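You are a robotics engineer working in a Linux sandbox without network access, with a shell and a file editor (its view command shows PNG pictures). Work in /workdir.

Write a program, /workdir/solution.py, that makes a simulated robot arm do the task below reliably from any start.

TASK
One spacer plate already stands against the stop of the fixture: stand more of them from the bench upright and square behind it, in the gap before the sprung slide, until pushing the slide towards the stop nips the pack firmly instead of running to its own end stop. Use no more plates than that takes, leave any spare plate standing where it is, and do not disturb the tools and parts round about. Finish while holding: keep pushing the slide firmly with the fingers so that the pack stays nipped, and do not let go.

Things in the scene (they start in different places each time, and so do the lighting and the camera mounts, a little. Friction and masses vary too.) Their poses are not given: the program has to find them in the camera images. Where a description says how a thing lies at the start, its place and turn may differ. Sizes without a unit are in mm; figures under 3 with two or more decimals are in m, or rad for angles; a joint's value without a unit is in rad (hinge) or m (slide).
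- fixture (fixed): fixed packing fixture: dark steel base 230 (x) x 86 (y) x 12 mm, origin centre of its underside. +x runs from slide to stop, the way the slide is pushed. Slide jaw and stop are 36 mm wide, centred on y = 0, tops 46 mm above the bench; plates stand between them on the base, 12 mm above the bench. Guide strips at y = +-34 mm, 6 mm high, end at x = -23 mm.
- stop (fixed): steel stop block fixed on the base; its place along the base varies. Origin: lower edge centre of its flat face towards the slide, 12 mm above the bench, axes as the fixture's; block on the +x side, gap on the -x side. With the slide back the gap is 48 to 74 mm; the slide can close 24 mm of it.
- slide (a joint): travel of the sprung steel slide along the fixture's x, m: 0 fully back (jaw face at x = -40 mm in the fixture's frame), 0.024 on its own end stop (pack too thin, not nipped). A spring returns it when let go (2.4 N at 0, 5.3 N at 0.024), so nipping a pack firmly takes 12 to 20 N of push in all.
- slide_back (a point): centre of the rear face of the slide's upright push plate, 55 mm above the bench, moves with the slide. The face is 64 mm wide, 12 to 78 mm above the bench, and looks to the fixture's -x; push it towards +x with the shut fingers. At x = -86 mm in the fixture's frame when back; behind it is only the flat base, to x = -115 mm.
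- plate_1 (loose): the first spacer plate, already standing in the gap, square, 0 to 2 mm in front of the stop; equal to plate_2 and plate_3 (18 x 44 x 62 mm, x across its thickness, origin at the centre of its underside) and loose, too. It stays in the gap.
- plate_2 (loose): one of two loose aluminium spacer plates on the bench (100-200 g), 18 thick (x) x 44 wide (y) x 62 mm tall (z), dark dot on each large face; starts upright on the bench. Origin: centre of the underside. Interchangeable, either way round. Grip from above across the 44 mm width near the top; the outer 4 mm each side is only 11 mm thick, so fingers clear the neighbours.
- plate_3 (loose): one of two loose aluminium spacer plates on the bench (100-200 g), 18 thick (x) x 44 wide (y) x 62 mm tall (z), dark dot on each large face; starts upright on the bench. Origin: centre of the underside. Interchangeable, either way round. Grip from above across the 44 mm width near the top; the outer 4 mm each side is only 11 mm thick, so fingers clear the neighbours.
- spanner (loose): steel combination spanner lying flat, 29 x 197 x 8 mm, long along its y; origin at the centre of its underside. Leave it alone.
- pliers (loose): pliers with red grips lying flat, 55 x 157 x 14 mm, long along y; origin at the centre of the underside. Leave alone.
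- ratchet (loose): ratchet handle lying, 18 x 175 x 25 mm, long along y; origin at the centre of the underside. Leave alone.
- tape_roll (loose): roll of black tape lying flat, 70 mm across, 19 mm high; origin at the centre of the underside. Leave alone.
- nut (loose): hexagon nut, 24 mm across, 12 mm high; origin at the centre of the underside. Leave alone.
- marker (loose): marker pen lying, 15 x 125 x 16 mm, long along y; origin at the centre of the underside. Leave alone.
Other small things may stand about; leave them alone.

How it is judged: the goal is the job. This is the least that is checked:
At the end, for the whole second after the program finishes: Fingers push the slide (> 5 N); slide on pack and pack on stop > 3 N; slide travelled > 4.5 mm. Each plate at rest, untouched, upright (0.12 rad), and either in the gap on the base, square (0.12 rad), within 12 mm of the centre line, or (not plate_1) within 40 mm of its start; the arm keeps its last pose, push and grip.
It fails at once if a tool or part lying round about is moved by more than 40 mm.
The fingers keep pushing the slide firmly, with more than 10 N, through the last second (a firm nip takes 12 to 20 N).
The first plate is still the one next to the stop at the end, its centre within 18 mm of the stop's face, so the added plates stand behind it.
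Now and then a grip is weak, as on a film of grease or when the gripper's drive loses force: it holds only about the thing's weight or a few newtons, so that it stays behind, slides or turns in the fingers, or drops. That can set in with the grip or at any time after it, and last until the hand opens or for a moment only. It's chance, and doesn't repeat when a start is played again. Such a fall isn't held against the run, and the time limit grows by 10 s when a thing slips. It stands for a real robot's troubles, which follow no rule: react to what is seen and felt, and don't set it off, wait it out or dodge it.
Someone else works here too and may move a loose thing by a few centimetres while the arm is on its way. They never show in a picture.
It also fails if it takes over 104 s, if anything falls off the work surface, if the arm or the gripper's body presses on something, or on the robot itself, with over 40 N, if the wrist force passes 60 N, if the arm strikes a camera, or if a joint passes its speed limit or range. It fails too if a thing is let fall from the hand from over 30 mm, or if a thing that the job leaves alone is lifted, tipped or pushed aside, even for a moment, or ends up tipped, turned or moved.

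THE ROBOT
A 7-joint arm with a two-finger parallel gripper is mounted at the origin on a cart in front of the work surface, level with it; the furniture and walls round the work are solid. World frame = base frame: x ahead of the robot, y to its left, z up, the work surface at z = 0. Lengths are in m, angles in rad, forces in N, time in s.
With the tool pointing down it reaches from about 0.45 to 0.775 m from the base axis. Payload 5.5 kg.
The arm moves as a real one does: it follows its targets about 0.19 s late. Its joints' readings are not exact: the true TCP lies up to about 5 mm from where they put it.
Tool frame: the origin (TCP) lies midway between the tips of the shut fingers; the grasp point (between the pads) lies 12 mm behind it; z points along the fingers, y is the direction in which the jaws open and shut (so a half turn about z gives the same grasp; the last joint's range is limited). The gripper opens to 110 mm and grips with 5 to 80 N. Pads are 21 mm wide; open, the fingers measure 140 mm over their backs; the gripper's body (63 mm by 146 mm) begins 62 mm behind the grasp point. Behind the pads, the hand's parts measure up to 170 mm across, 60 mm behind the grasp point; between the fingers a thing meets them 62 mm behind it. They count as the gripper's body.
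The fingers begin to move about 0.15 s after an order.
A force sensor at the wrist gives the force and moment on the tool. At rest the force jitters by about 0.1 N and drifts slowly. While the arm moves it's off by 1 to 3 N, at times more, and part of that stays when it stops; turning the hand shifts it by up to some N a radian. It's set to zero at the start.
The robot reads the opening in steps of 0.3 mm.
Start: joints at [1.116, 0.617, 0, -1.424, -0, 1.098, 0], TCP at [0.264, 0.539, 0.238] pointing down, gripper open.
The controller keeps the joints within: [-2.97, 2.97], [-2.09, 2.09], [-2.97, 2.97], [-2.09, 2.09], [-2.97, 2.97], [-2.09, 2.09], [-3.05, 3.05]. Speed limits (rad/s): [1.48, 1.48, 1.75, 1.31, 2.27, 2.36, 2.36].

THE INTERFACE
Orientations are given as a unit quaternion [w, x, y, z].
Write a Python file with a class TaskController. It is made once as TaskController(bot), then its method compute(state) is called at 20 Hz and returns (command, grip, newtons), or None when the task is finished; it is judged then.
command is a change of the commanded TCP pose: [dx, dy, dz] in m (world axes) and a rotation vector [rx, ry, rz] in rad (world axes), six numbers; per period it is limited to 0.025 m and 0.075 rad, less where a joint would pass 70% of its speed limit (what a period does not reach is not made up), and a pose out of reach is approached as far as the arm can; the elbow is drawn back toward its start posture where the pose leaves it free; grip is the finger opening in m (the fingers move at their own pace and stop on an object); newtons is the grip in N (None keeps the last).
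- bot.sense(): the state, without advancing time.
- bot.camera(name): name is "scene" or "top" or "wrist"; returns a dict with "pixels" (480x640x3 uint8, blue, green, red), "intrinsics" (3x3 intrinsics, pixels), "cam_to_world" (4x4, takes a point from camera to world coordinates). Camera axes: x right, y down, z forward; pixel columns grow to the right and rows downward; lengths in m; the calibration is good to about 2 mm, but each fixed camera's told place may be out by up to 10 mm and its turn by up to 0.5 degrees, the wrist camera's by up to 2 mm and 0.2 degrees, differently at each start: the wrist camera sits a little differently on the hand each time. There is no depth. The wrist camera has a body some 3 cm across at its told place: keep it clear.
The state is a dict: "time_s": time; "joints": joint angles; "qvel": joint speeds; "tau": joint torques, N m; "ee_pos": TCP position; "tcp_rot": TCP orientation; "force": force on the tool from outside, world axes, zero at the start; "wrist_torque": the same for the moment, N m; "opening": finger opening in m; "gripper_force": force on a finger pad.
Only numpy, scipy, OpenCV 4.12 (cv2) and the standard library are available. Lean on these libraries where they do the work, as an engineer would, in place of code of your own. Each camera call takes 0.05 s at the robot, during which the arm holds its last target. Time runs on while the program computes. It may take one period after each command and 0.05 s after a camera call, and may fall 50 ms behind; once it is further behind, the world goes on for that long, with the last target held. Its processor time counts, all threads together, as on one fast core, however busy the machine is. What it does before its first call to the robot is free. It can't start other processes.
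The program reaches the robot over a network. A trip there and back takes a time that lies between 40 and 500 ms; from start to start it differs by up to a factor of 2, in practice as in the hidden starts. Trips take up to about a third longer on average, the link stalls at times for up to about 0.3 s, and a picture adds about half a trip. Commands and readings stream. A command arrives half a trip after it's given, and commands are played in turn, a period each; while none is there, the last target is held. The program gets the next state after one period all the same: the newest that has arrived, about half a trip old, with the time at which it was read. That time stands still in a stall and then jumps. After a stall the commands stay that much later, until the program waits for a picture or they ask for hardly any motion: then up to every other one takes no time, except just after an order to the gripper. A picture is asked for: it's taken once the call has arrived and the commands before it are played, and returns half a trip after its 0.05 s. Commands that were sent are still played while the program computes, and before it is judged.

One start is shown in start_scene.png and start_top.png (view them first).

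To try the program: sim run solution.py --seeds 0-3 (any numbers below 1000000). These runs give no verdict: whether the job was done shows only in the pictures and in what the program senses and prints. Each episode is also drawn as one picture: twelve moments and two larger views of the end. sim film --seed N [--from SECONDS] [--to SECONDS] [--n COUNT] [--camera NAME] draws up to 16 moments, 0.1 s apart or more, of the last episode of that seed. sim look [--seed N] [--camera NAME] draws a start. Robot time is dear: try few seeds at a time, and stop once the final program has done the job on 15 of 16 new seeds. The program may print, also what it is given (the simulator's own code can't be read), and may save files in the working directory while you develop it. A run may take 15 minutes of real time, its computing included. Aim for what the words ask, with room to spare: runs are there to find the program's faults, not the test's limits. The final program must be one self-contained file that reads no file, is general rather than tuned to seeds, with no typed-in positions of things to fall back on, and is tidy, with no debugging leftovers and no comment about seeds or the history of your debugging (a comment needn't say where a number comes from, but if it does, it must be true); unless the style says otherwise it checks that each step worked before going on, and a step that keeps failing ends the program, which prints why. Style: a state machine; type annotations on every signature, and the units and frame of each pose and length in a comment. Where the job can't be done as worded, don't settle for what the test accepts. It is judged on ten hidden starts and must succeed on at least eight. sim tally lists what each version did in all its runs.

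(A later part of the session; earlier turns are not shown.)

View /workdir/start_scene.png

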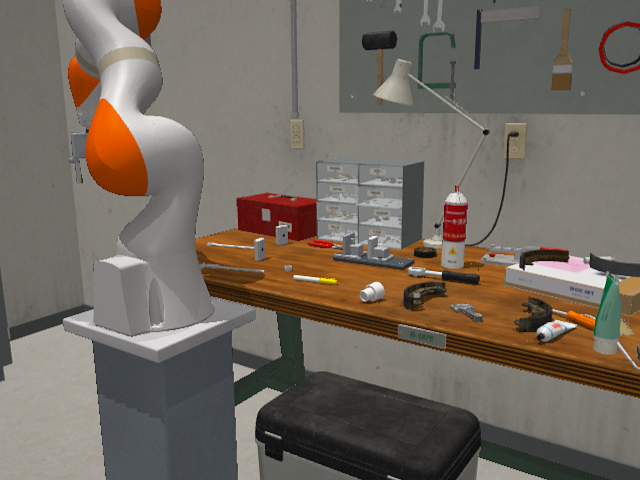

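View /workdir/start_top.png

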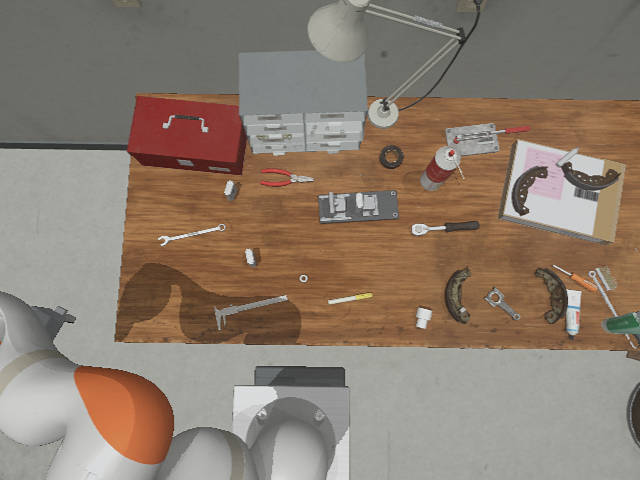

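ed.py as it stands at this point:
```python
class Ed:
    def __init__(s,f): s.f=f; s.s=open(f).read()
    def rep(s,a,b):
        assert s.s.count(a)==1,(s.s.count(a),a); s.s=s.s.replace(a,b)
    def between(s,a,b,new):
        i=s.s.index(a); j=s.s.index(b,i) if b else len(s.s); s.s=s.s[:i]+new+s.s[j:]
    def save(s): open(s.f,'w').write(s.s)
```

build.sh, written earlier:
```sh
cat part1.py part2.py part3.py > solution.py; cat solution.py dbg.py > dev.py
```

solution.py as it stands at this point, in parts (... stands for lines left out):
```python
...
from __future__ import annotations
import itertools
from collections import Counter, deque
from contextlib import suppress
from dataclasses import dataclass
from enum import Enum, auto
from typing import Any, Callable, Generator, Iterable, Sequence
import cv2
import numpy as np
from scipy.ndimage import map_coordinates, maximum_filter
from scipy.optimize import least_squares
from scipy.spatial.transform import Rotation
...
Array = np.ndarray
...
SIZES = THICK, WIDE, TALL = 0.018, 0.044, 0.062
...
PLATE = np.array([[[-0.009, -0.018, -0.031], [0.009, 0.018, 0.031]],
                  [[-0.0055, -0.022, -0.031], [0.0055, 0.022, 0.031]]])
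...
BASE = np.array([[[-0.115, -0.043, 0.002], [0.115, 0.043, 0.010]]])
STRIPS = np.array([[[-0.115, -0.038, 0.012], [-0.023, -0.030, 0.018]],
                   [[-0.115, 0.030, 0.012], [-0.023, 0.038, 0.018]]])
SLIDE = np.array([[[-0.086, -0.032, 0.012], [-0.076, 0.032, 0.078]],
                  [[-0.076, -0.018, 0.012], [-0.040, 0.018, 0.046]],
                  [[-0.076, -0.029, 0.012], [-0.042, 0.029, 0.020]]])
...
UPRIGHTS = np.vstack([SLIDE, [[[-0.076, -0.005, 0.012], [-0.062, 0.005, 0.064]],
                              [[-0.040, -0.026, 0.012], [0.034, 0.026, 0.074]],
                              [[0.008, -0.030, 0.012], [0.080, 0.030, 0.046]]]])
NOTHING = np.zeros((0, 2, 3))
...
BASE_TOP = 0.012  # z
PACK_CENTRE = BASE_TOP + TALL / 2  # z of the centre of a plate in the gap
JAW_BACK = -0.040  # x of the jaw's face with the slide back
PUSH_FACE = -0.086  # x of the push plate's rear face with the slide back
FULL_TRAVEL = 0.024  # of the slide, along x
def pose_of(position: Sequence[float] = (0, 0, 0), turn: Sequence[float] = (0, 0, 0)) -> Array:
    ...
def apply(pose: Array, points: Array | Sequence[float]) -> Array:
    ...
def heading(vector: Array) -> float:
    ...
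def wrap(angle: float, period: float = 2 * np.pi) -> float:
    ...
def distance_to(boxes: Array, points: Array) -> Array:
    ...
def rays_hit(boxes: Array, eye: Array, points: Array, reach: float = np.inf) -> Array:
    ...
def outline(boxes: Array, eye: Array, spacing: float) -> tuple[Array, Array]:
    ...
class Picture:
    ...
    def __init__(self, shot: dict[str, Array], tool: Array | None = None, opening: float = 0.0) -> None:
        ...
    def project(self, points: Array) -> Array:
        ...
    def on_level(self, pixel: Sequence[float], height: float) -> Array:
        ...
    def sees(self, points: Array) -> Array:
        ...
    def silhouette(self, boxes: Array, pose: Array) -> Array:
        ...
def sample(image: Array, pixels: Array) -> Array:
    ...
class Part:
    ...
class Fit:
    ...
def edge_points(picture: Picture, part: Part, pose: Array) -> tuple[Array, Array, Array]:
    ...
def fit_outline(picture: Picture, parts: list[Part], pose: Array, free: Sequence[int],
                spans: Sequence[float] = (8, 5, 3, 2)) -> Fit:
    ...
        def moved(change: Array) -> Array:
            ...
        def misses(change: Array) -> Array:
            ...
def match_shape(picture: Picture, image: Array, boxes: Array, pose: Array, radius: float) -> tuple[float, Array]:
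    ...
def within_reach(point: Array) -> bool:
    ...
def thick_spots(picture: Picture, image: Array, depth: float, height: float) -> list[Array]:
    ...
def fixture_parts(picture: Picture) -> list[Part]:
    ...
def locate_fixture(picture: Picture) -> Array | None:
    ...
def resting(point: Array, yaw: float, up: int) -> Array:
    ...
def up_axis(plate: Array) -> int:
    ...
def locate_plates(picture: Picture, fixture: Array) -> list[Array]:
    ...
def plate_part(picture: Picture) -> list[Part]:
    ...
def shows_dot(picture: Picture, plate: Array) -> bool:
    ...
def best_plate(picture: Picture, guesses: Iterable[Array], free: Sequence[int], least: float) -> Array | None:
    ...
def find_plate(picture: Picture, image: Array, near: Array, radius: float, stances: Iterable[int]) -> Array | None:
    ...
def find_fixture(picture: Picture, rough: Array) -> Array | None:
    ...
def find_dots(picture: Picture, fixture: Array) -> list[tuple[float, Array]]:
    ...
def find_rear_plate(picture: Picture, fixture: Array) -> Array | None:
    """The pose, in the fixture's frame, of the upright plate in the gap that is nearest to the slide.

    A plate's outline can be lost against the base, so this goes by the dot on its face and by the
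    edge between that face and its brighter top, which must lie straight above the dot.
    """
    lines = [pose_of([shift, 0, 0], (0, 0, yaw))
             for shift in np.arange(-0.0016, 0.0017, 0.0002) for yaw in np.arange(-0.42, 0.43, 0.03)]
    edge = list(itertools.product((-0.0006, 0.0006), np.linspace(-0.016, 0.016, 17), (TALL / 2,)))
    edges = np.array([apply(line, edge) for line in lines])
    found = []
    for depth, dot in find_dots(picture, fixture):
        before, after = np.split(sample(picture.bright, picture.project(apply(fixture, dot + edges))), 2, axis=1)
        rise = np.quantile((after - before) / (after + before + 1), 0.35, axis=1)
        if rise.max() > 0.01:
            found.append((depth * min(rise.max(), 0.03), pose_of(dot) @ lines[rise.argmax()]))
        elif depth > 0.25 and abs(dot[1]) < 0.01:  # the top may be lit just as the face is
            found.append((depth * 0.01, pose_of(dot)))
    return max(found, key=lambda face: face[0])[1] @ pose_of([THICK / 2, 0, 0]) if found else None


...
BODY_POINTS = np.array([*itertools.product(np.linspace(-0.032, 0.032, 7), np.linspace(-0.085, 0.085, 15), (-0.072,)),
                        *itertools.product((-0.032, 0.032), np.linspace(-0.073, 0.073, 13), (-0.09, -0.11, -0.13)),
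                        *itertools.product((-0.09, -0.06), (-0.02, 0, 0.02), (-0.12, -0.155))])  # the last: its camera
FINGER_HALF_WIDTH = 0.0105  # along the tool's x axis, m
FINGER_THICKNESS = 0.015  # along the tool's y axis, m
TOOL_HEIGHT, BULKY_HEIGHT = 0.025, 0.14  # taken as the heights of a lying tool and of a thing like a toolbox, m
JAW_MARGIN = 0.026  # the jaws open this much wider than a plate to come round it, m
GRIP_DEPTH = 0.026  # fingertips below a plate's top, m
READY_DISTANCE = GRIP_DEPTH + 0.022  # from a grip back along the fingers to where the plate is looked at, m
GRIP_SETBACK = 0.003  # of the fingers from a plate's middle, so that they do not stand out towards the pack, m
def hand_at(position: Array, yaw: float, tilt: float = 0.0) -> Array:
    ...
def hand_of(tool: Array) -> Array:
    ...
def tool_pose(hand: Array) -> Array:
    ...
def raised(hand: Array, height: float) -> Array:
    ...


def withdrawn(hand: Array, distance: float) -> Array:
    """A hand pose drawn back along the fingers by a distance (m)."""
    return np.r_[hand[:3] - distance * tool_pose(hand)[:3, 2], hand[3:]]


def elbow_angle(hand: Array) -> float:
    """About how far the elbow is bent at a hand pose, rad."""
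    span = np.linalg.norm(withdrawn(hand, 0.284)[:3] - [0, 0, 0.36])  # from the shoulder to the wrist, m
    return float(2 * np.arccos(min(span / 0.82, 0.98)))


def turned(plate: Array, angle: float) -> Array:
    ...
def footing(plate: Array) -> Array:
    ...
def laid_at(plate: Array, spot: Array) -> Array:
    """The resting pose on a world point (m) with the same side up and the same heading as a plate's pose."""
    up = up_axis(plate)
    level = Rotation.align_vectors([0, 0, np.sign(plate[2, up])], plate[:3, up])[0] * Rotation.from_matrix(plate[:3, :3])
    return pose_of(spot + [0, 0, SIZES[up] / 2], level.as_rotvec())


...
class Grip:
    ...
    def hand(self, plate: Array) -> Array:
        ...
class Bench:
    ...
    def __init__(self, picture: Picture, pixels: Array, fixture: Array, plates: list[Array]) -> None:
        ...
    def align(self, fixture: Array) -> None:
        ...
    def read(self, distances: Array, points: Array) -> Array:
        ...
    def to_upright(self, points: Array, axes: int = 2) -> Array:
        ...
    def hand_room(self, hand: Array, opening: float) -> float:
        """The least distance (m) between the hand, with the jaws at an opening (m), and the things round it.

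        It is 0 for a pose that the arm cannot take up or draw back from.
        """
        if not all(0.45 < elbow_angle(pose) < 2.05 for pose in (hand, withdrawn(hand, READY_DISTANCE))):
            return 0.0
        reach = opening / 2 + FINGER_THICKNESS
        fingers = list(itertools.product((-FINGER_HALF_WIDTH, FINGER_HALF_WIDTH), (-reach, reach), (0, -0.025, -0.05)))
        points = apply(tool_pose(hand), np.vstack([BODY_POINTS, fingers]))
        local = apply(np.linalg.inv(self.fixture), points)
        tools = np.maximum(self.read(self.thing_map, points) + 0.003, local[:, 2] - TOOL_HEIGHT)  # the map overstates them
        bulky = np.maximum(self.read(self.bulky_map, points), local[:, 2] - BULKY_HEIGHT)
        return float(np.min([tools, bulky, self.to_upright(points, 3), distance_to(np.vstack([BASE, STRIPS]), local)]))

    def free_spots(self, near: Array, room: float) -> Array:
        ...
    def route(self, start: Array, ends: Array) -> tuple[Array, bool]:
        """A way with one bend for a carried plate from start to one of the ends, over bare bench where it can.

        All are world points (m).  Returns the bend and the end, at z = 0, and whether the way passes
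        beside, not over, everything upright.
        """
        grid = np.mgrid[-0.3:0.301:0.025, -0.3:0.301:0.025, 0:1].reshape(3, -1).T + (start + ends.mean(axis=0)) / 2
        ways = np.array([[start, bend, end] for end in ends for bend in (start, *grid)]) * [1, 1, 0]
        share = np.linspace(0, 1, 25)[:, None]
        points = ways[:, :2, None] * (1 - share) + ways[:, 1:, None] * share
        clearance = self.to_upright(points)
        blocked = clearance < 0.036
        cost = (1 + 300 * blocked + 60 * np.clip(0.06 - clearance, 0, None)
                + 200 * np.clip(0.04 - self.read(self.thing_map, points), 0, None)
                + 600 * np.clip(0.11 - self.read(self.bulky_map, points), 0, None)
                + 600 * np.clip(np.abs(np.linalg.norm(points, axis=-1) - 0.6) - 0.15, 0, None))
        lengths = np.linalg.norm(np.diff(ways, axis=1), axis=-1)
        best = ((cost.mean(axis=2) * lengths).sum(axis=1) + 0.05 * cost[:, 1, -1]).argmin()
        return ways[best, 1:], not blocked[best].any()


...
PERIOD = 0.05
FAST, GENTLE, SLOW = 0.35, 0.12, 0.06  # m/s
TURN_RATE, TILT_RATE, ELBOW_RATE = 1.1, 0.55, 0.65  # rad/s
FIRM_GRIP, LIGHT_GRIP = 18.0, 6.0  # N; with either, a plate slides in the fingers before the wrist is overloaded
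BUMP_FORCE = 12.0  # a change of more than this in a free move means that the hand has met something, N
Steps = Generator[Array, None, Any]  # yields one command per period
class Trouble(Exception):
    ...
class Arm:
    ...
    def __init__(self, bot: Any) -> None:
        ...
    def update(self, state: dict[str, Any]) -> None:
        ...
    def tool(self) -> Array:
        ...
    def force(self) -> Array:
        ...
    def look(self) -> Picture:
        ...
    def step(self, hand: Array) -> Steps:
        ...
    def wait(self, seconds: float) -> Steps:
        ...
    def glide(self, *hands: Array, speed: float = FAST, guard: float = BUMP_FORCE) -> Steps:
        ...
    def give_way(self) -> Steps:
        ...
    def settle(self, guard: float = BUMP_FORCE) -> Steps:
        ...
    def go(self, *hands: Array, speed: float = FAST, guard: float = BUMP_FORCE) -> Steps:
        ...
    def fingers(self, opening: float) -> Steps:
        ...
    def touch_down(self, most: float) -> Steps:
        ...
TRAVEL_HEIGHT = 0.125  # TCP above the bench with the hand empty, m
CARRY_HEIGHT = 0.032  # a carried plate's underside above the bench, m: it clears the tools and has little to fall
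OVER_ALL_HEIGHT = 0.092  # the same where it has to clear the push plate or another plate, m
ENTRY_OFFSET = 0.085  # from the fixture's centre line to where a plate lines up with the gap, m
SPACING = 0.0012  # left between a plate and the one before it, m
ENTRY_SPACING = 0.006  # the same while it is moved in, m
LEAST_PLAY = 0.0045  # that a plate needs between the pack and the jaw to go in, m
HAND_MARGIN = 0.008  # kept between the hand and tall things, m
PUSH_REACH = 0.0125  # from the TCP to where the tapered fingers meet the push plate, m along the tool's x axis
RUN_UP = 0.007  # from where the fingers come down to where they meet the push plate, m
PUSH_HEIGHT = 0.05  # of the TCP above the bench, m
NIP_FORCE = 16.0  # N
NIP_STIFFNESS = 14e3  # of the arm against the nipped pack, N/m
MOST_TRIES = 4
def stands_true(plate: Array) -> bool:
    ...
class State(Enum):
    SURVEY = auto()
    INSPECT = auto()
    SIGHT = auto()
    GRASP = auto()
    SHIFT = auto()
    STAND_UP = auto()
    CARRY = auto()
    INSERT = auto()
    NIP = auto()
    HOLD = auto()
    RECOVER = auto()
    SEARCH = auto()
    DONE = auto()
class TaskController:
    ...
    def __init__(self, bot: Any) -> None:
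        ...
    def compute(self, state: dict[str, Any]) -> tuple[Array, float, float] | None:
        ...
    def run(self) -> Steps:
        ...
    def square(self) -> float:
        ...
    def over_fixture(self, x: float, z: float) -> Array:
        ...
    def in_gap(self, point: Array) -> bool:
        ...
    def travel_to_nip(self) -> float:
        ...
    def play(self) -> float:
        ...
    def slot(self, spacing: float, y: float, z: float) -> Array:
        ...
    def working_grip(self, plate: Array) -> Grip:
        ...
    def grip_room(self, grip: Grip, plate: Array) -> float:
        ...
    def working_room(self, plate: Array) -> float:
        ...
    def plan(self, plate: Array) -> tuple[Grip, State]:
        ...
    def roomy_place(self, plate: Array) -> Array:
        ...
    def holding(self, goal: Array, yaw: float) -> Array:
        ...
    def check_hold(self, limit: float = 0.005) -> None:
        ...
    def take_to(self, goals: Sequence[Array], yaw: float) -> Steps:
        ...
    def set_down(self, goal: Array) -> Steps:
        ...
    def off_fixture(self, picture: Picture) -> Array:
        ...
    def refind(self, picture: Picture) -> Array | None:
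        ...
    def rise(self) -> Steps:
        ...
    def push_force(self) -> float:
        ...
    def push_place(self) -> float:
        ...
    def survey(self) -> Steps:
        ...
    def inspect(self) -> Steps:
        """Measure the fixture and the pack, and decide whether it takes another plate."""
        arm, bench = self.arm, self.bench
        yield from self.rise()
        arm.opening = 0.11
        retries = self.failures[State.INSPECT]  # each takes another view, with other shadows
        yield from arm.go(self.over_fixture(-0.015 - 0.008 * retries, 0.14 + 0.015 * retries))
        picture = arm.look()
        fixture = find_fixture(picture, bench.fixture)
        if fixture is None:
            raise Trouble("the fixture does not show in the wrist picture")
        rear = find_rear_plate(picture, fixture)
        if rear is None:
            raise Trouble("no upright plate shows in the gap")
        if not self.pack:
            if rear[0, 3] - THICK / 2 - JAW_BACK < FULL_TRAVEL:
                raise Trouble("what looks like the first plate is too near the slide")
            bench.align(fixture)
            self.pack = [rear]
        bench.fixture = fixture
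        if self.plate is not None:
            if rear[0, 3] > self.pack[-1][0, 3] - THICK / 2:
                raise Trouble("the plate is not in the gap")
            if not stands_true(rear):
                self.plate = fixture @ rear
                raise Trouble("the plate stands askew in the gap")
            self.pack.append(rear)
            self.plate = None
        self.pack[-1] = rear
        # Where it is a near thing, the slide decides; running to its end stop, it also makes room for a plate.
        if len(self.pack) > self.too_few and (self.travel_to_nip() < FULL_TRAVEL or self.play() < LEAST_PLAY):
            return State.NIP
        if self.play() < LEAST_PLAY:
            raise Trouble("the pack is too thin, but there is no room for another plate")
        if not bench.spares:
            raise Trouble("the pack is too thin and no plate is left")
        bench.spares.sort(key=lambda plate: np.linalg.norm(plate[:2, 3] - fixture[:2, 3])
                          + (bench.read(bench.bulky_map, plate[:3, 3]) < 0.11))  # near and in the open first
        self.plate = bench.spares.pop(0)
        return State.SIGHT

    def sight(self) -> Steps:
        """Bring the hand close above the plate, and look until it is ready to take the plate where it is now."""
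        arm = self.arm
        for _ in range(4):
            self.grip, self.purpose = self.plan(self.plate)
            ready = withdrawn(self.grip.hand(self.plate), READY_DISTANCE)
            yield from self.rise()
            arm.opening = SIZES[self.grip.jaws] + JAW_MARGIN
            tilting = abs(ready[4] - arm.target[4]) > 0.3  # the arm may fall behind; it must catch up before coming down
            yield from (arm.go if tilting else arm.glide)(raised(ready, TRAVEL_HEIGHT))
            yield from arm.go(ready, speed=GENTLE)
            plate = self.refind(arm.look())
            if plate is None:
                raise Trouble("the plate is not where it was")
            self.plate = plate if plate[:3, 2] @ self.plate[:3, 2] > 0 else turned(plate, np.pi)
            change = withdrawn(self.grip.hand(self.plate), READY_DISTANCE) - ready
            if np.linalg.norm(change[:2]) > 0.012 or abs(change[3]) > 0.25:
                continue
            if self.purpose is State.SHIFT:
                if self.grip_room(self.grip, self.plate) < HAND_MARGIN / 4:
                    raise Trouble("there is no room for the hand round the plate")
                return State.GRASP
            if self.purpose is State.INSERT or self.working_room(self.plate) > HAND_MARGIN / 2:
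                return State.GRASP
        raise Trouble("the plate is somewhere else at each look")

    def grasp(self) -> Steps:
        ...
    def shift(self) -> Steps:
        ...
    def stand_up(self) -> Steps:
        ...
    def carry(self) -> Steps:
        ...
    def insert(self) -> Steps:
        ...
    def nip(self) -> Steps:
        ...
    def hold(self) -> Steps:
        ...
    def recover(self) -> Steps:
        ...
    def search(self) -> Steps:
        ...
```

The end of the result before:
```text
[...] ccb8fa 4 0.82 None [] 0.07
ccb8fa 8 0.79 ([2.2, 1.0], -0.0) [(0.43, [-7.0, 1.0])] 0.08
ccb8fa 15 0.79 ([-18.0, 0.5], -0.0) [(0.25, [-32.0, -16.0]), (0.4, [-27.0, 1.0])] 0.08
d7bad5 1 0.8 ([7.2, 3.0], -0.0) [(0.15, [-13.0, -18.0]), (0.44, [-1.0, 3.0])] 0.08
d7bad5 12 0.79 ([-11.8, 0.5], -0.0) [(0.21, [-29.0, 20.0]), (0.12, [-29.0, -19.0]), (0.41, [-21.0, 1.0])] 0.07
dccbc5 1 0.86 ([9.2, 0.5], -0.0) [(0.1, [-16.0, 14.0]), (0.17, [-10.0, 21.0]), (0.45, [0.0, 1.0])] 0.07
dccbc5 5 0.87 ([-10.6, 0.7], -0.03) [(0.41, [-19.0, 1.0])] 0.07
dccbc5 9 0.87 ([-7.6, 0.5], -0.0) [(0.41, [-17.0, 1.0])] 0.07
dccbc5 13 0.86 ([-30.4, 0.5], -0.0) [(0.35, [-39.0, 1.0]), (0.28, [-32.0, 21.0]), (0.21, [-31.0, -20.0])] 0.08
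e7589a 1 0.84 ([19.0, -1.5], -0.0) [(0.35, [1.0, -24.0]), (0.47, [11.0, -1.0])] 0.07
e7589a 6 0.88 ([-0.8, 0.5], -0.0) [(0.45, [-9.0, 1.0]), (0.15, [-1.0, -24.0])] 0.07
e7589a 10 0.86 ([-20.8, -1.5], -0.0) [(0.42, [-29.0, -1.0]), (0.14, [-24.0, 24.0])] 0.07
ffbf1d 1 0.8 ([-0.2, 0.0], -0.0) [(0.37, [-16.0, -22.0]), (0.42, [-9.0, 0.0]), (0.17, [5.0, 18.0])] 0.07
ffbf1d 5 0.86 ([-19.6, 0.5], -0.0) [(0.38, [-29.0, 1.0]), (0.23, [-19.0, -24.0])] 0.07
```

```bash
cd /workdir; python3 - <<'E'
from ed import Ed
e=Ed('part2.py')
e.rep("            found.append((depth * min(rise.max(), 0.03), pose_of(dot) @ lines[rise.argmax()]))","            trust = 1.0 if abs(dot[1]) < 0.01 else 0.4  # shadows beside the pack can pass for dots\n            found.append((trust * depth * min(rise.max(), 0.03), pose_of(dot) @ lines[rise.argmax()]))")
e.save()
e=Ed('part3.py')
e.rep("def elbow_angle(",'''def arc(start: Array, end: Array) -> Array:
    """Hand poses from after start to end that swing round the robot's base instead of cutting close to it."""
    hands = np.linspace(start, end, 9)
    radius, bearing = np.linspace(*([np.hypot(*hand[:2]), heading(hand)] for hand in (start, end)), 9).T
    hands[:, 0], hands[:, 1] = radius * np.cos(bearing), radius * np.sin(bearing)
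    return hands[1:]


def elbow_angle(''')
e.rep("arm.go(self.over_fixture(-0.015 - 0.008 * retries, 0.14 + 0.015 * retries))","arm.go(*arc(arm.target, self.over_fixture(-0.015 - 0.008 * retries, 0.14 + 0.015 * retries)))")
e.rep("(arm.go if tilting else arm.glide)(raised(ready, TRAVEL_HEIGHT))","(arm.go if tilting else arm.glide)(*arc(arm.target, raised(ready, TRAVEL_HEIGHT)))")
e.save()
E
sh build.sh; awk 'length>120{print FILENAME":"FNR": "length}' part?.py; sed -n '/^class Arm/,$p' solution.py
```

```text
part3.py:74: 121
part3.py:144: 123
part3.py:335: 122
part3.py:446: 121
part3.py:614: 121
part3.py:726: 126
class Arm:
    """Moves the hand and reads its senses."""

    def __init__(self, bot: Any) -> None:
        self.bot = bot
        self.state: dict[str, Any] = {}
        self.forces: deque[Array] = deque(maxlen=5)
        self.update(bot.sense())
        self.target = hand_of(self.tool)  # the commanded hand pose
        self.opening = float(self.state["opening"])  # commanded, m
        self.newtons = FIRM_GRIP
        self.held_width = 0.0  # of the thing in the fingers, m; 0 if there is none
        self.last_held = self.tool  # TCP pose when a thing was last felt in the fingers

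    def update(self, state: dict[str, Any]) -> None:
        """Take in a new reading."""
        self.state = state
        self.forces.append(np.asarray(state["force"]))

    @property
    def tool(self) -> Array:
        """The measured TCP pose."""
        return pose_of(self.state["ee_pos"], Rotation.from_quat(np.roll(self.state["tcp_rot"], -1)).as_rotvec())

    @property
    def force(self) -> Array:
        """The smoothed force on the hand, N, world axes."""
        return np.mean(self.forces, axis=0)

    def look(self) -> Picture:
        """A wrist picture; the arm should be at rest."""
        shot = self.bot.camera("wrist")
        self.update(self.bot.sense())
        return Picture(shot, self.tool, self.state["opening"])

    def step(self, hand: Array) -> Steps:
        """Command a hand pose for one period, and watch the grip."""
        old, new = tool_pose(self.target), tool_pose(hand)
        self.target = hand
        yield np.r_[new[:3, 3] - old[:3, 3], Rotation.from_matrix(new[:3, :3] @ old[:3, :3].T).as_rotvec()]
        if self.held_width:
            if self.state["opening"] < self.held_width - 0.005:
                self.held_width = 0.0
                raise Trouble("the plate slipped out of the fingers")
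            self.last_held = self.tool

    def wait(self, seconds: float) -> Steps:
        """Hold the target."""
        for _ in range(round(seconds / PERIOD)):
            yield from self.step(self.target)

    def glide(self, *hands: Array, speed: float = FAST, guard: float = BUMP_FORCE) -> Steps:
        """Command a smooth way through hand poses at speed (m/s), giving up if the force changes by guard (N)."""
        way = np.vstack([np.linspace(a, b, 6) for a, b in zip([self.target, *hands], hands)])
        legs = np.diff(way, axis=0)
        times = np.r_[0, np.cumsum(np.max([np.linalg.norm(legs[:, :3], axis=1) / speed,
                                           np.linalg.norm(legs[:, 3:] / [TURN_RATE, TILT_RATE], axis=1),
                                           np.abs(np.diff([elbow_angle(hand) for hand in way])) / ELBOW_RATE], axis=0))]
        window = np.hanning(10 if times[-1] > 0.2 else 5)[1:-1]
        ticks = np.arange(2 - len(window), times[-1] / PERIOD + len(window)) * PERIOD
        path = np.column_stack([np.convolve(np.interp(ticks, times, column), window / window.sum(), "valid")
                                for column in way.T])
        before = self.force
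        for hand in path:
            yield from self.step(hand)
            if np.linalg.norm(self.state["force"] - before) > guard:
                yield from self.give_way()

    def give_way(self) -> Steps:
        """Take the target back to where the hand has met something."""
        stop = hand_of(self.tool)
        yield from self.glide(stop, speed=FAST, guard=np.inf)
        raise Trouble("the hand met something on its way")

    def settle(self, guard: float = BUMP_FORCE) -> Steps:
        """Wait until the arm is at its target, making up for commands that it could not follow."""
        before = self.force
        for _ in range(3):
            since = self.state["time_s"]
            while self.state["time_s"] < since + 1.8:
                yield from self.wait(PERIOD)
                if np.linalg.norm(self.state["force"] - before) > guard:
                    yield from self.give_way()
                miss = self.target - hand_of(self.tool)
                if np.linalg.norm(miss[:3]) < 0.001 and np.abs(miss[3:]).max() < 0.006:
                    return
            goal, self.target = self.target, hand_of(self.tool)
            yield from self.glide(goal, speed=GENTLE)
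        yield from self.wait(1.0)
        self.target = hand_of(self.tool)
        raise Trouble("the arm cannot reach a pose")

    def go(self, *hands: Array, speed: float = FAST, guard: float = BUMP_FORCE) -> Steps:
        """Move through hand poses as glide does, and wait for the arm to get there."""
        yield from self.glide(*hands, speed=speed, guard=guard)
        yield from self.settle(guard)

    def fingers(self, opening: float) -> Steps:
        """Order an opening (m) and wait until the fingers have got there or press on something."""
        closing = opening < self.opening
        self.opening, self.held_width = opening, 0.0
        if closing:
            self.newtons = FIRM_GRIP
        recent: deque[float] = deque([np.inf], maxlen=5)
        for _ in range(round(2.0 / PERIOD)):
            yield from self.wait(PERIOD)
            recent.append(self.state["opening"])
            pressing = closing and self.state["gripper_force"] > 0.6 * FIRM_GRIP
            if (pressing and np.ptp(recent) < 0.0005) or np.abs(np.array(recent) - opening).max() < 0.012:
                return

    def touch_down(self, most: float) -> Steps:
        """Creep down by up to `most` (m) until the held plate rests; returns whether it does.

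        The arm is stiff and answers late, so the grip is eased: the plate slides before the force gets high.
        """
        self.newtons = LIGHT_GRIP
        free, stride = self.force[2], 0.0003
        for _ in range(round(most / stride)):
            yield from self.step(self.target - [0, 0, stride, 0, 0])
            if self.force[2] - free > 1.2:
                return True
        return False


# ---------------------------------------------------------------- the job

TRAVEL_HEIGHT = 0.125  # TCP above the bench with the hand empty, m
CARRY_HEIGHT = 0.032  # a carried plate's underside above the bench, m: it clears the tools and has little to fall
OVER_ALL_HEIGHT = 0.092  # the same where it has to clear the push plate or another plate, m
ENTRY_OFFSET = 0.085  # from the fixture's centre line to where a plate lines up with the gap, m
SPACING = 0.0012  # left between a plate and the one before it, m
ENTRY_SPACING = 0.006  # the same while it is moved in, m
LEAST_PLAY = 0.0045  # that a plate needs between the pack and the jaw to go in, m
HAND_MARGIN = 0.008  # kept between the hand and tall things, m
PUSH_REACH = 0.0125  # from the TCP to where the tapered fingers meet the push plate, m along the tool's x axis
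RUN_UP = 0.007  # from where the fingers come down to where they meet the push plate, m
PUSH_HEIGHT = 0.05  # of the TCP above the bench, m
NIP_FORCE = 16.0  # N
NIP_STIFFNESS = 14e3  # of the arm against the nipped pack, N/m
MOST_TRIES = 4


def stands_true(plate: Array) -> bool:
    """Whether a plate (pose in the fixture's frame) is near enough to central and square for the slide to do the rest."""
    return abs(plate[1, 3]) < 0.008 and abs(plate[1, 0]) < 0.2


class State(Enum):
    SURVEY = auto()
    INSPECT = auto()
    SIGHT = auto()
    GRASP = auto()
    SHIFT = auto()
    STAND_UP = auto()
    CARRY = auto()
    INSERT = auto()
    NIP = auto()
    HOLD = auto()
    RECOVER = auto()
    SEARCH = auto()
    DONE = auto()


class TaskController:
    """The state machine: each state is a generator of commands that returns the next state."""

    def __init__(self, bot: Any) -> None:
        self.arm = Arm(bot)
        self.bench: Bench  # made by the survey
        self.plate: Array | None = None  # last known pose of the plate being worked on
        self.grip = Grip(1, 0.0)  # how that plate is to be taken
        self.purpose = State.CARRY  # and what is then done with it
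        self.in_hand = np.eye(4)  # pose of the held plate, tool frame
        self.pack: list[Array] = []  # poses of the plates in the gap from the stop on, fixture's frame
        self.too_few = 0  # a number of plates with which the slide ran to its end stop
        self.idle_force = np.zeros(3)  # the sensor's reading just before the push, N, world axes
        self.contact = 0.0  # TCP x where the fingers met the slide, m, fixture's frame
        self.failures: Counter[State] = Counter()
        self.steps = self.run()

    def compute(self, state: dict[str, Any]) -> tuple[Array, float, float] | None:
        """One period: the change of the TCP pose (m and rad, world axes), the opening (m) and the grip (N)."""
        self.arm.update(state)
        command = next(self.steps, None)
        return None if command is None else (command, self.arm.opening, self.arm.newtons)

    def run(self) -> Steps:
        """Pass from state to state until the job is done or one of them keeps failing."""
        handlers: dict[State, Callable[[], Steps]] = {
            State.SURVEY: self.survey, State.INSPECT: self.inspect, State.SIGHT: self.sight,
            State.GRASP: self.grasp, State.SHIFT: self.shift, State.STAND_UP: self.stand_up,
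            State.CARRY: self.carry, State.INSERT: self.insert, State.NIP: self.nip, State.HOLD: self.hold,
            State.RECOVER: self.recover, State.SEARCH: self.search}
        state = State.SURVEY
        while state is not State.DONE:
            try:
                state = yield from handlers[state]()
            except Trouble as trouble:
                self.failures[state] += 1
                print(f"{self.arm.state['time_s']:.1f} s, {state.name}: {trouble}")
                if self.failures[state] >= MOST_TRIES:
                    print(f"Giving up: {state.name} keeps failing.")
                    return
                state = State.SURVEY if state is State.SURVEY else State.RECOVER

    # ---- where things go

    @property
    def square(self) -> float:
        """The heading of the fixture's x axis, rad, world."""
        return heading(self.bench.fixture[:3, 0])

    def over_fixture(self, x: float, z: float) -> Array:
        """The hand pose square to the fixture on its centre line, at x and z (m) of the fixture's frame."""
        return hand_at(apply(self.bench.fixture, [x, 0, z]), self.square)

    def in_gap(self, point: Array) -> bool:
        """Whether a world point (m) is over the base, between the jaw and the pack."""
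        x, y, _ = apply(np.linalg.inv(self.bench.fixture), point)
        return JAW_BACK < x < self.pack[-1][0, 3] and abs(y) < 0.03

    def travel_to_nip(self) -> float:
        """How far (m) the slide would have to go to nip the present pack."""
        stop_face = self.pack[0][0, 3] + THICK / 2 + 0.001  # the first plate stands 0 to 2 mm before it
        return stop_face - len(self.pack) * THICK - JAW_BACK

    def play(self) -> float:
        """What one more plate would leave free (m) between the pack, as it stands, and the jaw."""
        return self.pack[-1][0, 3] - THICK / 2 - JAW_BACK - THICK

    def slot(self, spacing: float, y: float, z: float) -> Array:
        """The next plate's pose in line with the gap, up to spacing (m) behind the pack.

        y and z (m, fixture's frame) are those of its underside.
        """
        x = self.pack[-1][0, 3] - THICK - min(spacing, self.play() / 2)
        return self.bench.fixture @ pose_of([x, y, z + TALL / 2])

    def working_grip(self, plate: Array) -> Grip:
        """The grip with which a standing plate goes into the gap, or a lying one is stood up."""
        if up_axis(plate) == 2:
            return Grip(1, self.square)
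        return Grip(1 - up_axis(plate), heading(plate[:3, 2]), -np.pi / 4)

    def grip_room(self, grip: Grip, plate: Array) -> float:
        """The room (m) round the open hand in a grip on a plate."""
        return self.bench.hand_room(grip.hand(plate), SIZES[grip.jaws] + JAW_MARGIN)

    def working_room(self, plate: Array) -> float:
        """The room (m) for the working grip on a plate and for what follows it; 0 if it is out of reach."""
        grip = self.working_grip(plate)
        room = self.grip_room(grip, plate)
        if up_axis(plate) == 2:
            return room
        if abs(wrap(grip.yaw - heading(plate[:3, 3]), np.pi)) < 1.1:  # the hand can lean far only across the arm's reach
            return 0.0
        return min(room, self.bench.hand_room(grip.hand(plate) + [0, 0, 0.02, 0, np.pi / 2], WIDE + JAW_MARGIN))

    def plan(self, plate: Array) -> tuple[Grip, State]:
        """How to take a plate and what to do with it: one that is awkward to get at is shifted first."""
        up = up_axis(plate)
        if up == 2 and self.in_gap(plate[:3, 3]):
            return self.working_grip(plate), State.INSERT
        if self.working_room(plate) > HAND_MARGIN:
            return self.working_grip(plate), State.CARRY if up == 2 else State.STAND_UP
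        grips = [Grip(jaws, heading(plate[:3, 3]) + np.pi, tilt)
                 for tilt in (0, -0.15, 0.15, -0.3, 0.3, -0.45, 0.45) for jaws in {0, 1, 2} - {up}]
        return max(grips, key=lambda grip: min(self.grip_room(grip, plate), 0.025)), State.SHIFT

    def roomy_place(self, plate: Array) -> Array:
        """The nearest resting pose on bare bench, with the same side up, in which a plate can be worked on."""
        lying = up_axis(plate) != 2
        for spot in self.bench.free_spots(plate[:3, 3], 0.055 if lying else 0.034):
            turn = wrap(heading(spot) + np.pi / 2 - heading(plate[:3, 2]), np.pi) if lying else 0.0
            goal = turned(laid_at(plate, spot), turn)
            if self.working_room(goal) > HAND_MARGIN + 0.008:
                return goal
        raise Trouble("there is no free place for the plate")

    def holding(self, goal: Array, yaw: float) -> Array:
        """The hand pose that gives the held plate a pose, whichever way round brings it nearer to a heading (rad)."""
        hands = [hand_of(pose @ np.linalg.inv(self.in_hand)) for pose in (goal, turned(goal, np.pi))]
        return min(hands, key=lambda hand: abs(wrap(hand[3] - yaw)))

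    # ---- handling, shared by the states

    def check_hold(self, limit: float = 0.005) -> None:
        """Measure the plate's pose in the fingers, and make sure that no corner has moved by over limit (m)."""
        picture = self.arm.look()
        expected = picture.tool @ self.in_hand
        guesses = [pose_of([0, 0, -sag]) @ expected for sag in (0, 0.01, 0.02, 0.03)]
        plate = best_plate(picture, guesses, (0, 1, 2, 3 + self.grip.jaws), 0.5)
        if plate is None:
            raise Trouble("the plate does not show in the fingers")
        moved = np.linalg.norm(apply(plate, PLATE[0]) - apply(expected, PLATE[0]), axis=1).max()
        if moved > 0.002:
            self.in_hand = np.linalg.inv(picture.tool) @ plate
        if moved > limit:
            raise Trouble(f"the plate has slid by {moved * 1000:.0f} mm in the fingers")

    def take_to(self, goals: Sequence[Array], yaw: float) -> Steps:
        """Lift the held plate and take it low over the bench to above one of some resting poses.

        yaw (rad, world) is about the heading that the hand is to have there.
        """
        arm = self.arm
        way, clear = self.bench.route(arm.target[:3], np.array([goal[:3, 3] for goal in goals]))
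        goal = min(goals, key=lambda pose: np.linalg.norm(pose[:2, 3] - way[1, :2]))
        end = self.holding(pose_of([0, 0, CARRY_HEIGHT]) @ goal, yaw)
        level = end[2] + (0 if clear else OVER_ALL_HEIGHT - CARRY_HEIGHT)
        start = raised(arm.target, level)
        yield from arm.go(start, speed=GENTLE)
        self.check_hold()
        first, second = np.linalg.norm(np.diff([start[:2], way[0, :2], end[:2]], axis=0), axis=1)
        bend = np.r_[way[0, :2], level, (start + (end - start) * first / (first + second + 1e-9))[3:]]
        yield from arm.go(bend, raised(end, level), end, speed=GENTLE)
        self.check_hold()

    def set_down(self, goal: Array) -> Steps:
        """Lower the held plate to a resting pose below it, let go and draw the fingers off it."""
        arm = self.arm
        hand = self.holding(goal, arm.target[3])
        yield from arm.go(raised(hand, hand[2] + 0.002), speed=SLOW)
        if not (yield from arm.touch_down(0.01)):
            print("No touch was felt, but the plate is down to the level of the surface.")
        self.plate = tool_pose(hand) @ self.in_hand
        yield from arm.fingers(arm.held_width + JAW_MARGIN)
        yield from arm.glide(withdrawn(hand, READY_DISTANCE), speed=GENTLE)

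    def off_fixture(self, picture: Picture) -> Array:
        """A picture's map of light metal, less the fixture and the spare plates."""
        image = picture.light * (1 - picture.silhouette(np.vstack([BASE, SLIDE]), self.bench.fixture))
        for spare in self.bench.spares:
            image *= 1 - picture.silhouette(PLATE, spare)
        return image

    def refind(self, picture: Picture) -> Array | None:
        """The present pose of the plate being worked on, if it is near its last one and has the same side up."""
        if self.purpose is State.INSERT:
            rear = find_rear_plate(picture, self.bench.fixture)
            return None if rear is None else self.bench.fixture @ rear
        up = up_axis(self.plate)
        plate = best_plate(picture, [self.plate], (0, 1, 2, 3 + up), 0.85)
        if plate is None:
            plate = find_plate(picture, self.off_fixture(picture), footing(self.plate), 0.05, (up,))
        return plate

    def rise(self) -> Steps:
        """Take the empty hand straight up to the travel height."""
        if self.arm.target[2] < TRAVEL_HEIGHT:
            yield from self.arm.glide(raised(self.arm.target, TRAVEL_HEIGHT), guard=np.inf)

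    def push_force(self) -> float:
        """The smoothed force (N) with which the fingers push the slide."""
        return float((self.idle_force - self.arm.force) @ self.bench.fixture[:3, 0])

    def push_place(self) -> float:
        """The measured x of the TCP, m, fixture's frame."""
        return float(apply(np.linalg.inv(self.bench.fixture), self.arm.tool[:3, 3])[0])

    # ---- the states

    def survey(self) -> Steps:
        """Find the fixture and the plates roughly, from above."""
        yield from self.arm.wait(PERIOD)
        shot = self.arm.bot.camera("top")
        picture = Picture(shot)
        fixture = locate_fixture(picture)
        if fixture is None:
            raise Trouble("the fixture is not to be seen")
        self.bench = Bench(picture, shot["pixels"], fixture, locate_plates(picture, fixture)[:2])
        return State.INSPECT

    def inspect(self) -> Steps:
        """Measure the fixture and the pack, and decide whether it takes another plate."""
        arm, bench = self.arm, self.bench
        yield from self.rise()
        arm.opening = 0.11
        retries = self.failures[State.INSPECT]  # each takes another view, with other shadows
        yield from arm.go(*arc(arm.target, self.over_fixture(-0.015 - 0.008 * retries, 0.14 + 0.015 * retries)))
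        picture = arm.look()
        fixture = find_fixture(picture, bench.fixture)
        if fixture is None:
            raise Trouble("the fixture does not show in the wrist picture")
        rear = find_rear_plate(picture, fixture)
        if rear is None:
            raise Trouble("no upright plate shows in the gap")
        if not self.pack:
            if rear[0, 3] - THICK / 2 - JAW_BACK < FULL_TRAVEL:
                raise Trouble("what looks like the first plate is too near the slide")
            bench.align(fixture)
            self.pack = [rear]
        bench.fixture = fixture
        if self.plate is not None:
            if rear[0, 3] > self.pack[-1][0, 3] - THICK / 2:
                raise Trouble("the plate is not in the gap")
            if not stands_true(rear):
                self.plate = fixture @ rear
                raise Trouble("the plate stands askew in the gap")
            self.pack.append(rear)
            self.plate = None
        self.pack[-1] = rear
        # Where it is a near thing, the slide decides; running to its end stop, it also makes room for a plate.
        if len(self.pack) > self.too_few and (self.travel_to_nip() < FULL_TRAVEL or self.play() < LEAST_PLAY):
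            return State.NIP
        if self.play() < LEAST_PLAY:
            raise Trouble("the pack is too thin, but there is no room for another plate")
        if not bench.spares:
            raise Trouble("the pack is too thin and no plate is left")
        bench.spares.sort(key=lambda plate: np.linalg.norm(plate[:2, 3] - fixture[:2, 3])
                          + (bench.read(bench.bulky_map, plate[:3, 3]) < 0.11))  # near and in the open first
        self.plate = bench.spares.pop(0)
        return State.SIGHT

    def sight(self) -> Steps:
        """Bring the hand close above the plate, and look until it is ready to take the plate where it is now."""
        arm = self.arm
        for _ in range(4):
            self.grip, self.purpose = self.plan(self.plate)
            ready = withdrawn(self.grip.hand(self.plate), READY_DISTANCE)
            yield from self.rise()
            arm.opening = SIZES[self.grip.jaws] + JAW_MARGIN
            tilting = abs(ready[4] - arm.target[4]) > 0.3  # the arm may fall behind; it must catch up before coming down
            yield from (arm.go if tilting else arm.glide)(*arc(arm.target, raised(ready, TRAVEL_HEIGHT)))
            yield from arm.go(ready, speed=GENTLE)
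            plate = self.refind(arm.look())
            if plate is None:
                raise Trouble("the plate is not where it was")
            self.plate = plate if plate[:3, 2] @ self.plate[:3, 2] > 0 else turned(plate, np.pi)
            change = withdrawn(self.grip.hand(self.plate), READY_DISTANCE) - ready
            if np.linalg.norm(change[:2]) > 0.012 or abs(change[3]) > 0.25:
                continue
            if self.purpose is State.SHIFT:
                if self.grip_room(self.grip, self.plate) < HAND_MARGIN / 4:
                    raise Trouble("there is no room for the hand round the plate")
                return State.GRASP
            if self.purpose is State.INSERT or self.working_room(self.plate) > HAND_MARGIN / 2:
                return State.GRASP
        raise Trouble("the plate is somewhere else at each look")

    def grasp(self) -> Steps:
        """Come down round the plate and grip it."""
        arm = self.arm
        hand, width = self.grip.hand(self.plate), SIZES[self.grip.jaws]
        yield from arm.go(withdrawn(hand, GRIP_DEPTH + 0.016), hand, speed=SLOW)
        self.in_hand, arm.last_held = np.linalg.inv(tool_pose(hand)) @ self.plate, arm.tool
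        yield from arm.fingers(0.0)
        if abs(arm.state["opening"] - width) > 0.003 or arm.state["gripper_force"] < FIRM_GRIP / 2:
            raise Trouble("the fingers have not closed firmly and squarely on the plate")
        arm.held_width = width
        return self.purpose

    def shift(self) -> Steps:
        """Move the held plate to a place where there is room to work on it."""
        goal = self.roomy_place(self.plate)
        turn = heading(goal[:3, self.grip.jaws]) - heading(self.plate[:3, self.grip.jaws])
        yield from self.take_to([goal], self.arm.target[3] + turn)
        yield from self.set_down(goal)
        return State.SIGHT

    def stand_up(self) -> Steps:
        """Swing a plate that was gripped lying, with the hand leaning over its top end, upright on the spot."""
        arm = self.arm
        goal = laid_at(tool_pose(arm.target + [0, 0, 0, 0, np.pi / 2]) @ self.in_hand, footing(self.plate))
        above = self.holding(pose_of([0, 0, 0.015]) @ goal, arm.target[3])
        yield from arm.glide(raised(arm.target, above[2]), speed=GENTLE)
        yield from arm.go(above)
        self.check_hold(limit=0.012)
        yield from self.set_down(goal)
        return State.SIGHT

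    def carry(self) -> Steps:
        """Take the plate to one side of the gap."""
        yield from self.take_to([self.slot(ENTRY_SPACING, side * ENTRY_OFFSET, 0) for side in (-1, 1)], self.square)
        return State.INSERT

    def insert(self) -> Steps:
        """Move the plate sideways into the gap and stand it on the base behind the pack."""
        arm = self.arm
        over = self.holding(self.slot(ENTRY_SPACING, 0, CARRY_HEIGHT), self.square)
        yield from arm.glide(raised(arm.target, over[2]), over, speed=GENTLE)
        yield from self.set_down(self.slot(SPACING, 0, BASE_TOP))
        return State.INSPECT

    def nip(self) -> Steps:
        """Feel for the slide with the shut fingers, and push it until it has nearly closed up the pack."""
        arm = self.arm
        start = PUSH_FACE - PUSH_REACH - RUN_UP
        arm.opening, arm.newtons = 0.0, FIRM_GRIP
        yield from arm.glide(self.over_fixture(start, TRAVEL_HEIGHT))
        yield from arm.go(self.over_fixture(start, PUSH_HEIGHT), speed=GENTLE)
        yield from arm.wait(0.5)
        self.idle_force = arm.force
        for tick in range(round(4.0 / PERIOD)):
            before = self.push_place()
            yield from arm.step(self.over_fixture(start + min(0.008 * tick * PERIOD, RUN_UP + 0.004), PUSH_HEIGHT))
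            if arm.state["gripper_force"] > 0.5 or self.push_force() > 2.0:
                break
        else:
            raise Trouble("the fingers do not meet the slide")
        self.contact = (before + self.push_place()) / 2
        near = self.over_fixture(self.contact + min(self.travel_to_nip(), FULL_TRAVEL), PUSH_HEIGHT)
        yield from arm.glide(near, speed=0.015, guard=2 * NIP_FORCE)
        return State.HOLD

    def hold(self) -> Steps:
        """Build the push up to the nipping force, and make sure that it is the pack that stops the slide."""
        arm = self.arm
        steady = 0
        for _ in range(12):
            yield from arm.wait(0.8)
            short = NIP_FORCE - self.push_force()
            steady = steady + 1 if abs(short) < 1.3 else 0
            if steady == 2:
                break
            if not steady:
                yield from arm.step(arm.target + np.r_[self.bench.fixture[:3, 0], 0, 0] * short / NIP_STIFFNESS)
        else:
            raise Trouble("the push does not settle")
        travel, expected = self.push_place() - self.contact, self.travel_to_nip()
        if abs(travel - min(expected, FULL_TRAVEL)) > 0.0035:
            raise Trouble(f"the slide stops after {travel * 1000:.1f} mm, which does not fit the pack")
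        if (travel > FULL_TRAVEL - 0.0003 and expected > FULL_TRAVEL - 0.002) or expected > FULL_TRAVEL + 0.0005:
            self.too_few = len(self.pack)
            raise Trouble("the slide has run to its end stop")
        print(f"{len(self.pack)} plates nipped with {self.push_force():.1f} N after {travel * 1000:.1f} mm of travel.")
        return State.DONE

    def recover(self) -> Steps:
        """Get the hand free: put down what it still holds, or draw it back from the slide."""
        arm = self.arm
        yield from arm.wait(0.6)
        if self.plate is None:
            if arm.opening == 0 and arm.target[2] < 0.08:
                yield from arm.go(self.over_fixture(PUSH_FACE - PUSH_REACH - RUN_UP, arm.target[2]), speed=0.03, guard=np.inf)
            return State.INSPECT
        if arm.held_width and arm.state["gripper_force"] > 0.5:
            with suppress(Trouble):
                self.check_hold()
            held = arm.tool @ self.in_hand
            if self.in_gap(held[:3, 3]):
                goal = self.slot(SPACING, 0, BASE_TOP)
            elif np.linalg.norm(held[:2, 3] - self.plate[:2, 3]) < 0.012:
                goal = laid_at(held, footing(self.plate))
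            else:
                goal = self.roomy_place(held)
            hand = self.holding(goal, arm.target[3])
            level = max(arm.target[2], hand[2] + 0.005)
            yield from arm.glide(raised(arm.target, level), raised(hand, level), speed=SLOW)
            yield from self.set_down(goal)
            return State.INSPECT if self.in_gap(goal[:3, 3]) else State.SIGHT
        if arm.opening == 0:
            yield from arm.fingers(SIZES[self.grip.jaws] + JAW_MARGIN)
            lost = arm.last_held @ self.in_hand
            if np.linalg.norm(lost[:2, 3] - self.plate[:2, 3]) < 0.012:  # it has stayed behind
                return State.SIGHT
            self.plate = lost
        return State.SEARCH

    def search(self) -> Steps:
        """Look for the plate round where it was last known to be, standing or fallen."""
        arm, bench = self.arm, self.bench
        last = np.r_[self.plate[:2, 3], bench.fixture[2, 3]]
        retries = self.failures[State.SEARCH]  # each takes another view
        yield from self.rise()
        arm.opening = 0.11
        yield from arm.go(hand_at(last + [0, 0, 0.17], self.square + 0.4 * (-1) ** retries * ((retries + 1) // 2)))
        picture = arm.look()
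        rear = find_rear_plate(picture, bench.fixture)
        if rear is not None and rear[0, 3] < self.pack[-1][0, 3] - THICK / 2:
            self.plate = bench.fixture @ rear
            return State.INSPECT if stands_true(rear) else State.SIGHT
        plate = find_plate(picture, self.off_fixture(picture), last, 0.1, (0, 1, 2))
        if plate is None:
            raise Trouble("the plate is not to be found")
        # A plate falls over with its top away from where it lands.
        top_end = plate[:3, 3] - last if up_axis(self.plate) == 2 else self.plate[:3, 2]
        self.plate = plate if top_end @ plate[:3, 2] > 0 else turned(plate, np.pi)
        return State.SIGHT
```

```bash
cd /workdir; python3 - <<'E'
from ed import Ed
e=Ed('part3.py')
e.between("    def off_fixture(","    def rise(",'''    def clear_view(self, picture: Picture, others: Sequence[Array]) -> Array:
        """A picture's map of light metal, less the fixture and the plates with the other poses."""
        image = picture.light * (1 - picture.silhouette(np.vstack([BASE, SLIDE]), self.bench.fixture))
        for other in others:
            image *= 1 - picture.silhouette(PLATE, other)
        return image

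    def refind(self, picture: Picture, plate: Array, others: Sequence[Array]) -> Array | None:
        """A plate's present pose, if it is near its last one, has the same side up and is none of the others."""
        if self.in_gap(plate[:3, 3]):
            rear = find_rear_plate(picture, self.bench.fixture)
            return None if rear is None else self.bench.fixture @ rear
        up = up_axis(plate)
        found = best_plate(picture, [plate], (0, 1, 2, 3 + up), 0.85)
        if found is None:
            found = find_plate(picture, self.clear_view(picture, others), footing(plate), 0.05, (up,))
        if found is None or any(np.linalg.norm(found[:2, 3] - other[:2, 3]) < THICK for other in others):
            return None
        return found if found[:3, 2] @ plate[:3, 2] > 0 else turned(found, np.pi)

    def track_plates(self, picture: Picture) -> None:
        """Update the poses of the plate being worked on and of any spare in view; they may have been moved."""
        spares = self.bench.spares
        plate = self.refind(picture, self.plate, spares)
        if plate is None:
            raise Trouble("the plate is not where it was")
        self.plate = plate
        for index, spare in enumerate(spares):
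            found = self.refind(picture, spare, [plate]) if picture.sees(spare[None, :3, 3])[0] else None
            if found is not None:
                spares[index] = found

''')
e.between("            plate = self.refind(arm.look())","            change = withdrawn","            self.track_plates(arm.look())\n")
e.rep("self.off_fixture(picture), last","self.clear_view(picture, bench.spares), last")
e.rep('''        moved = np.linalg.norm(apply(plate, PLATE[0]) - apply(expected, PLATE[0]), axis=1).max()
        if moved > 0.002:
            self.in_hand = np.linalg.inv(picture.tool) @ plate
''','''        in_hand = np.linalg.inv(picture.tool) @ plate
        shifts = apply(in_hand, PLATE[0]) - apply(self.in_hand, PLATE[0])
        moved = np.hypot(shifts[:, 0], shifts[:, 2]).max()  # between the pads it cannot move along y
        if moved > 0.003:
            self.in_hand = in_hand
''')
e.rep('''        lengths = np.linalg.norm(np.diff(ways''','''        for plate in self.spares:  # someone may have moved it a little
            cost += 400 * np.clip(0.1 - np.linalg.norm(points[..., :2] - plate[:2, 3], axis=-1), 0, None)
        lengths = np.linalg.norm(np.diff(ways''')
e.rep("    level = Rotation.align_vectors([0, 0, np.sign(plate[2, up])], plate[:3, up])[0] * Rotation.from_matrix(plate[:3, :3])\n    return pose_of(spot + [0, 0, SIZES[up] / 2], level.as_rotvec())","    righting, _ = Rotation.align_vectors([0, 0, np.sign(plate[2, up])], plate[:3, up])\n    return pose_of(spot + [0, 0, SIZES[up] / 2], (righting * Rotation.from_matrix(plate[:3, :3])).as_rotvec())")
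e.rep("        tools = np.maximum(self.read(self.thing_map, points) + 0.003, local[:, 2] - TOOL_HEIGHT)  # the map overstates them","        # The map shows tools a little too large.\n        tools = np.maximum(self.read(self.thing_map, points) + 0.003, local[:, 2] - TOOL_HEIGHT)")
e.rep("Whether a plate (pose in the fixture's frame) is near enough to central and square for the slide to do the rest.","Whether a plate (pose in the fixture's frame) is central and square enough for the slide to do the rest.")
e.rep("< 1.1:  # the hand can lean far only across the arm's reach\n            return 0.0","< 1.1:\n            return 0.0  # the hand can lean so far only across the arm's reach")
e.rep("            tilting = abs(ready[4] - arm.target[4]) > 0.3  # the arm may fall behind; it must catch up before coming down\n            yield from (arm.go if tilting else arm.glide)(*arc(arm.target, raised(ready, TRAVEL_HEIGHT)))\n",
"            tilting = abs(ready[4] - arm.target[4]) > 0.3\n            yield from arm.glide(*arc(arm.target, raised(ready, TRAVEL_HEIGHT)))\n            if tilting:  # the arm may have fallen behind, and must catch up before it comes down\n                yield from arm.settle()\n")
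e.rep("arm.go(self.over_fixture(PUSH_FACE - PUSH_REACH - RUN_UP, arm.target[2]), speed=0.03, guard=np.inf)","arm.go(self.over_fixture(PUSH_START, arm.target[2]), speed=0.03, guard=np.inf)")
e.rep("        start = PUSH_FACE - PUSH_REACH - RUN_UP\n","")
e.rep("over_fixture(start, TRAVEL","over_fixture(PUSH_START, TRAVEL"); e.rep("over_fixture(start, PUSH","over_fixture(PUSH_START, PUSH")
e.rep("            yield from arm.step(self.over_fixture(start + min(0.008 * tick * PERIOD, RUN_UP + 0.004), PUSH_HEIGHT))","            advance = min(0.008 * tick * PERIOD, RUN_UP + 0.004)\n            yield from arm.step(self.over_fixture(PUSH_START + advance, PUSH_HEIGHT))")
e.rep("PUSH_HEIGHT = 0.05","PUSH_START = PUSH_FACE - PUSH_REACH - RUN_UP  # TCP x, m, fixture's frame\nPUSH_HEIGHT = 0.05")
e.save()
E
sh build.sh; awk 'length>120{print FILENAME":"FNR": "length}' part?.py; sim run dev.py --seeds 20,22,23,25,29,9 > o1.txt; grep -v -e drawn -e survey  -e 'nip->' -e 'grasp->' -e 'carry->' -e 'insert->' -e 'sight->' -e 'inspect->SIGHT' -e printed -e 'hold->' o1.txt
```

```text
seed 20: ran (53.96 s, 1.04 s of it while the program computed)
  peaks (forces smoothed over 0.04 s; joint_speed as a share of its limit): {'wrist_N': 18.17, 'joint_speed': 0.52}; upsets: ['plate_2 was moved 26 mm at 1.9 s']
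    42.4 inspect->NIP fix [ 0.4908 -0.1821  0.002 ] -1.511 pack [([16.0, -2.0], -0.0), ([-3.8, 0.0], -0.0), ([-23.6, 0.0], -0.0)] trav 12.0
    3 plates nipped with 16.6 N after 13.4 mm of travel.
    saved 2c7b79
seed 22: ran (60.04 s, 0.88 s of it while the program computed)
  peaks (forces smoothed over 0.04 s; joint_speed as a share of its limit): {'wrist_N': 18.1, 'joint_speed': 0.44}
    19.7 inspect->NIP fix [ 0.5343 -0.0465 -0.0004] -1.470 pack [([9.0, 0.5], -0.0), ([-10.4, 1.0], -0.0)] trav 23.0
    30.5 s, HOLD: the slide has run to its end stop
    32.8 recover->INSPECT 
    50.1 inspect->NIP fix [ 0.5343 -0.0466 -0.0007] -1.470 pack [([9.0, 0.5], -0.0), ([-7.6, 0.5], -0.0), ([-27.6, 0.5], -0.0)] trav 5.0
    3 plates nipped with 15.4 N after 6.2 mm of travel.
    saved dccbc5
seed 23: ran (49.24 s, 1.04 s of it while the program computed)
  peaks (forces smoothed over 0.04 s; joint_speed as a share of its limit): {'wrist_N': 16.82, 'joint_speed': 0.48}; upsets: ['plate_2 was moved 27 mm at 1.7 s']
    38.5 inspect->NIP fix [ 0.5135 -0.0322  0.0006] -1.797 pack [([14.6, -0.5], -0.0), ([-4.8, 1.5], -0.0), ([-24.4, 1.0], -0.0)] trav 10.6
    3 plates nipped with 16.0 N after 11.3 mm of travel.
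    saved e346ee
seed 25: ran (32.94 s, 0.91 s of it while the program computed)
  peaks (forces smoothed over 0.04 s; joint_speed as a share of its limit): {'wrist_N': 16.44, 'joint_speed': 0.45}
    21.1 inspect->NIP fix [ 0.623  -0.2069  0.0008] -1.784 pack [([2.8, 1.0], -0.0), ([-17.0, -1.5], -0.0)] trav 16.8
    2 plates nipped with 15.5 N after 17.8 mm of travel.
    saved 76fba0
seed 29: ran (33.97 s, 0.84 s of it while the program computed)
  peaks (forces smoothed over 0.04 s; joint_speed as a share of its limit): {'wrist_N': 18.96, 'joint_speed': 0.45}
    23.7 inspect->NIP fix [ 0.4544 -0.2451  0.0005] -1.584 pack [([2.8, 0.0], -0.0), ([-16.2, 0.5], -0.0)] trav 16.8
    2 plates nipped with 16.5 N after 17.2 mm of travel.
    saved 9cc805
seed 9: ran (50.58 s, 1.03 s of it while the program computed)
  peaks (forces smoothed over 0.04 s; joint_speed as a share of its limit): {'wrist_N': 17.08, 'joint_speed': 0.45}; upsets: ['plate_2 was moved 22 mm at 2.6 s']
    40.0 inspect->NIP fix [ 0.4905 -0.0821  0.0008] -1.641 pack [([12.2, 2.5], -0.0), ([-7.6, 1.5], -0.0), ([-27.6, 1.0], -0.0)] trav 8.2
    3 plates nipped with 16.9 N after 8.9 mm of travel.
    saved a48d4a
6 run
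```

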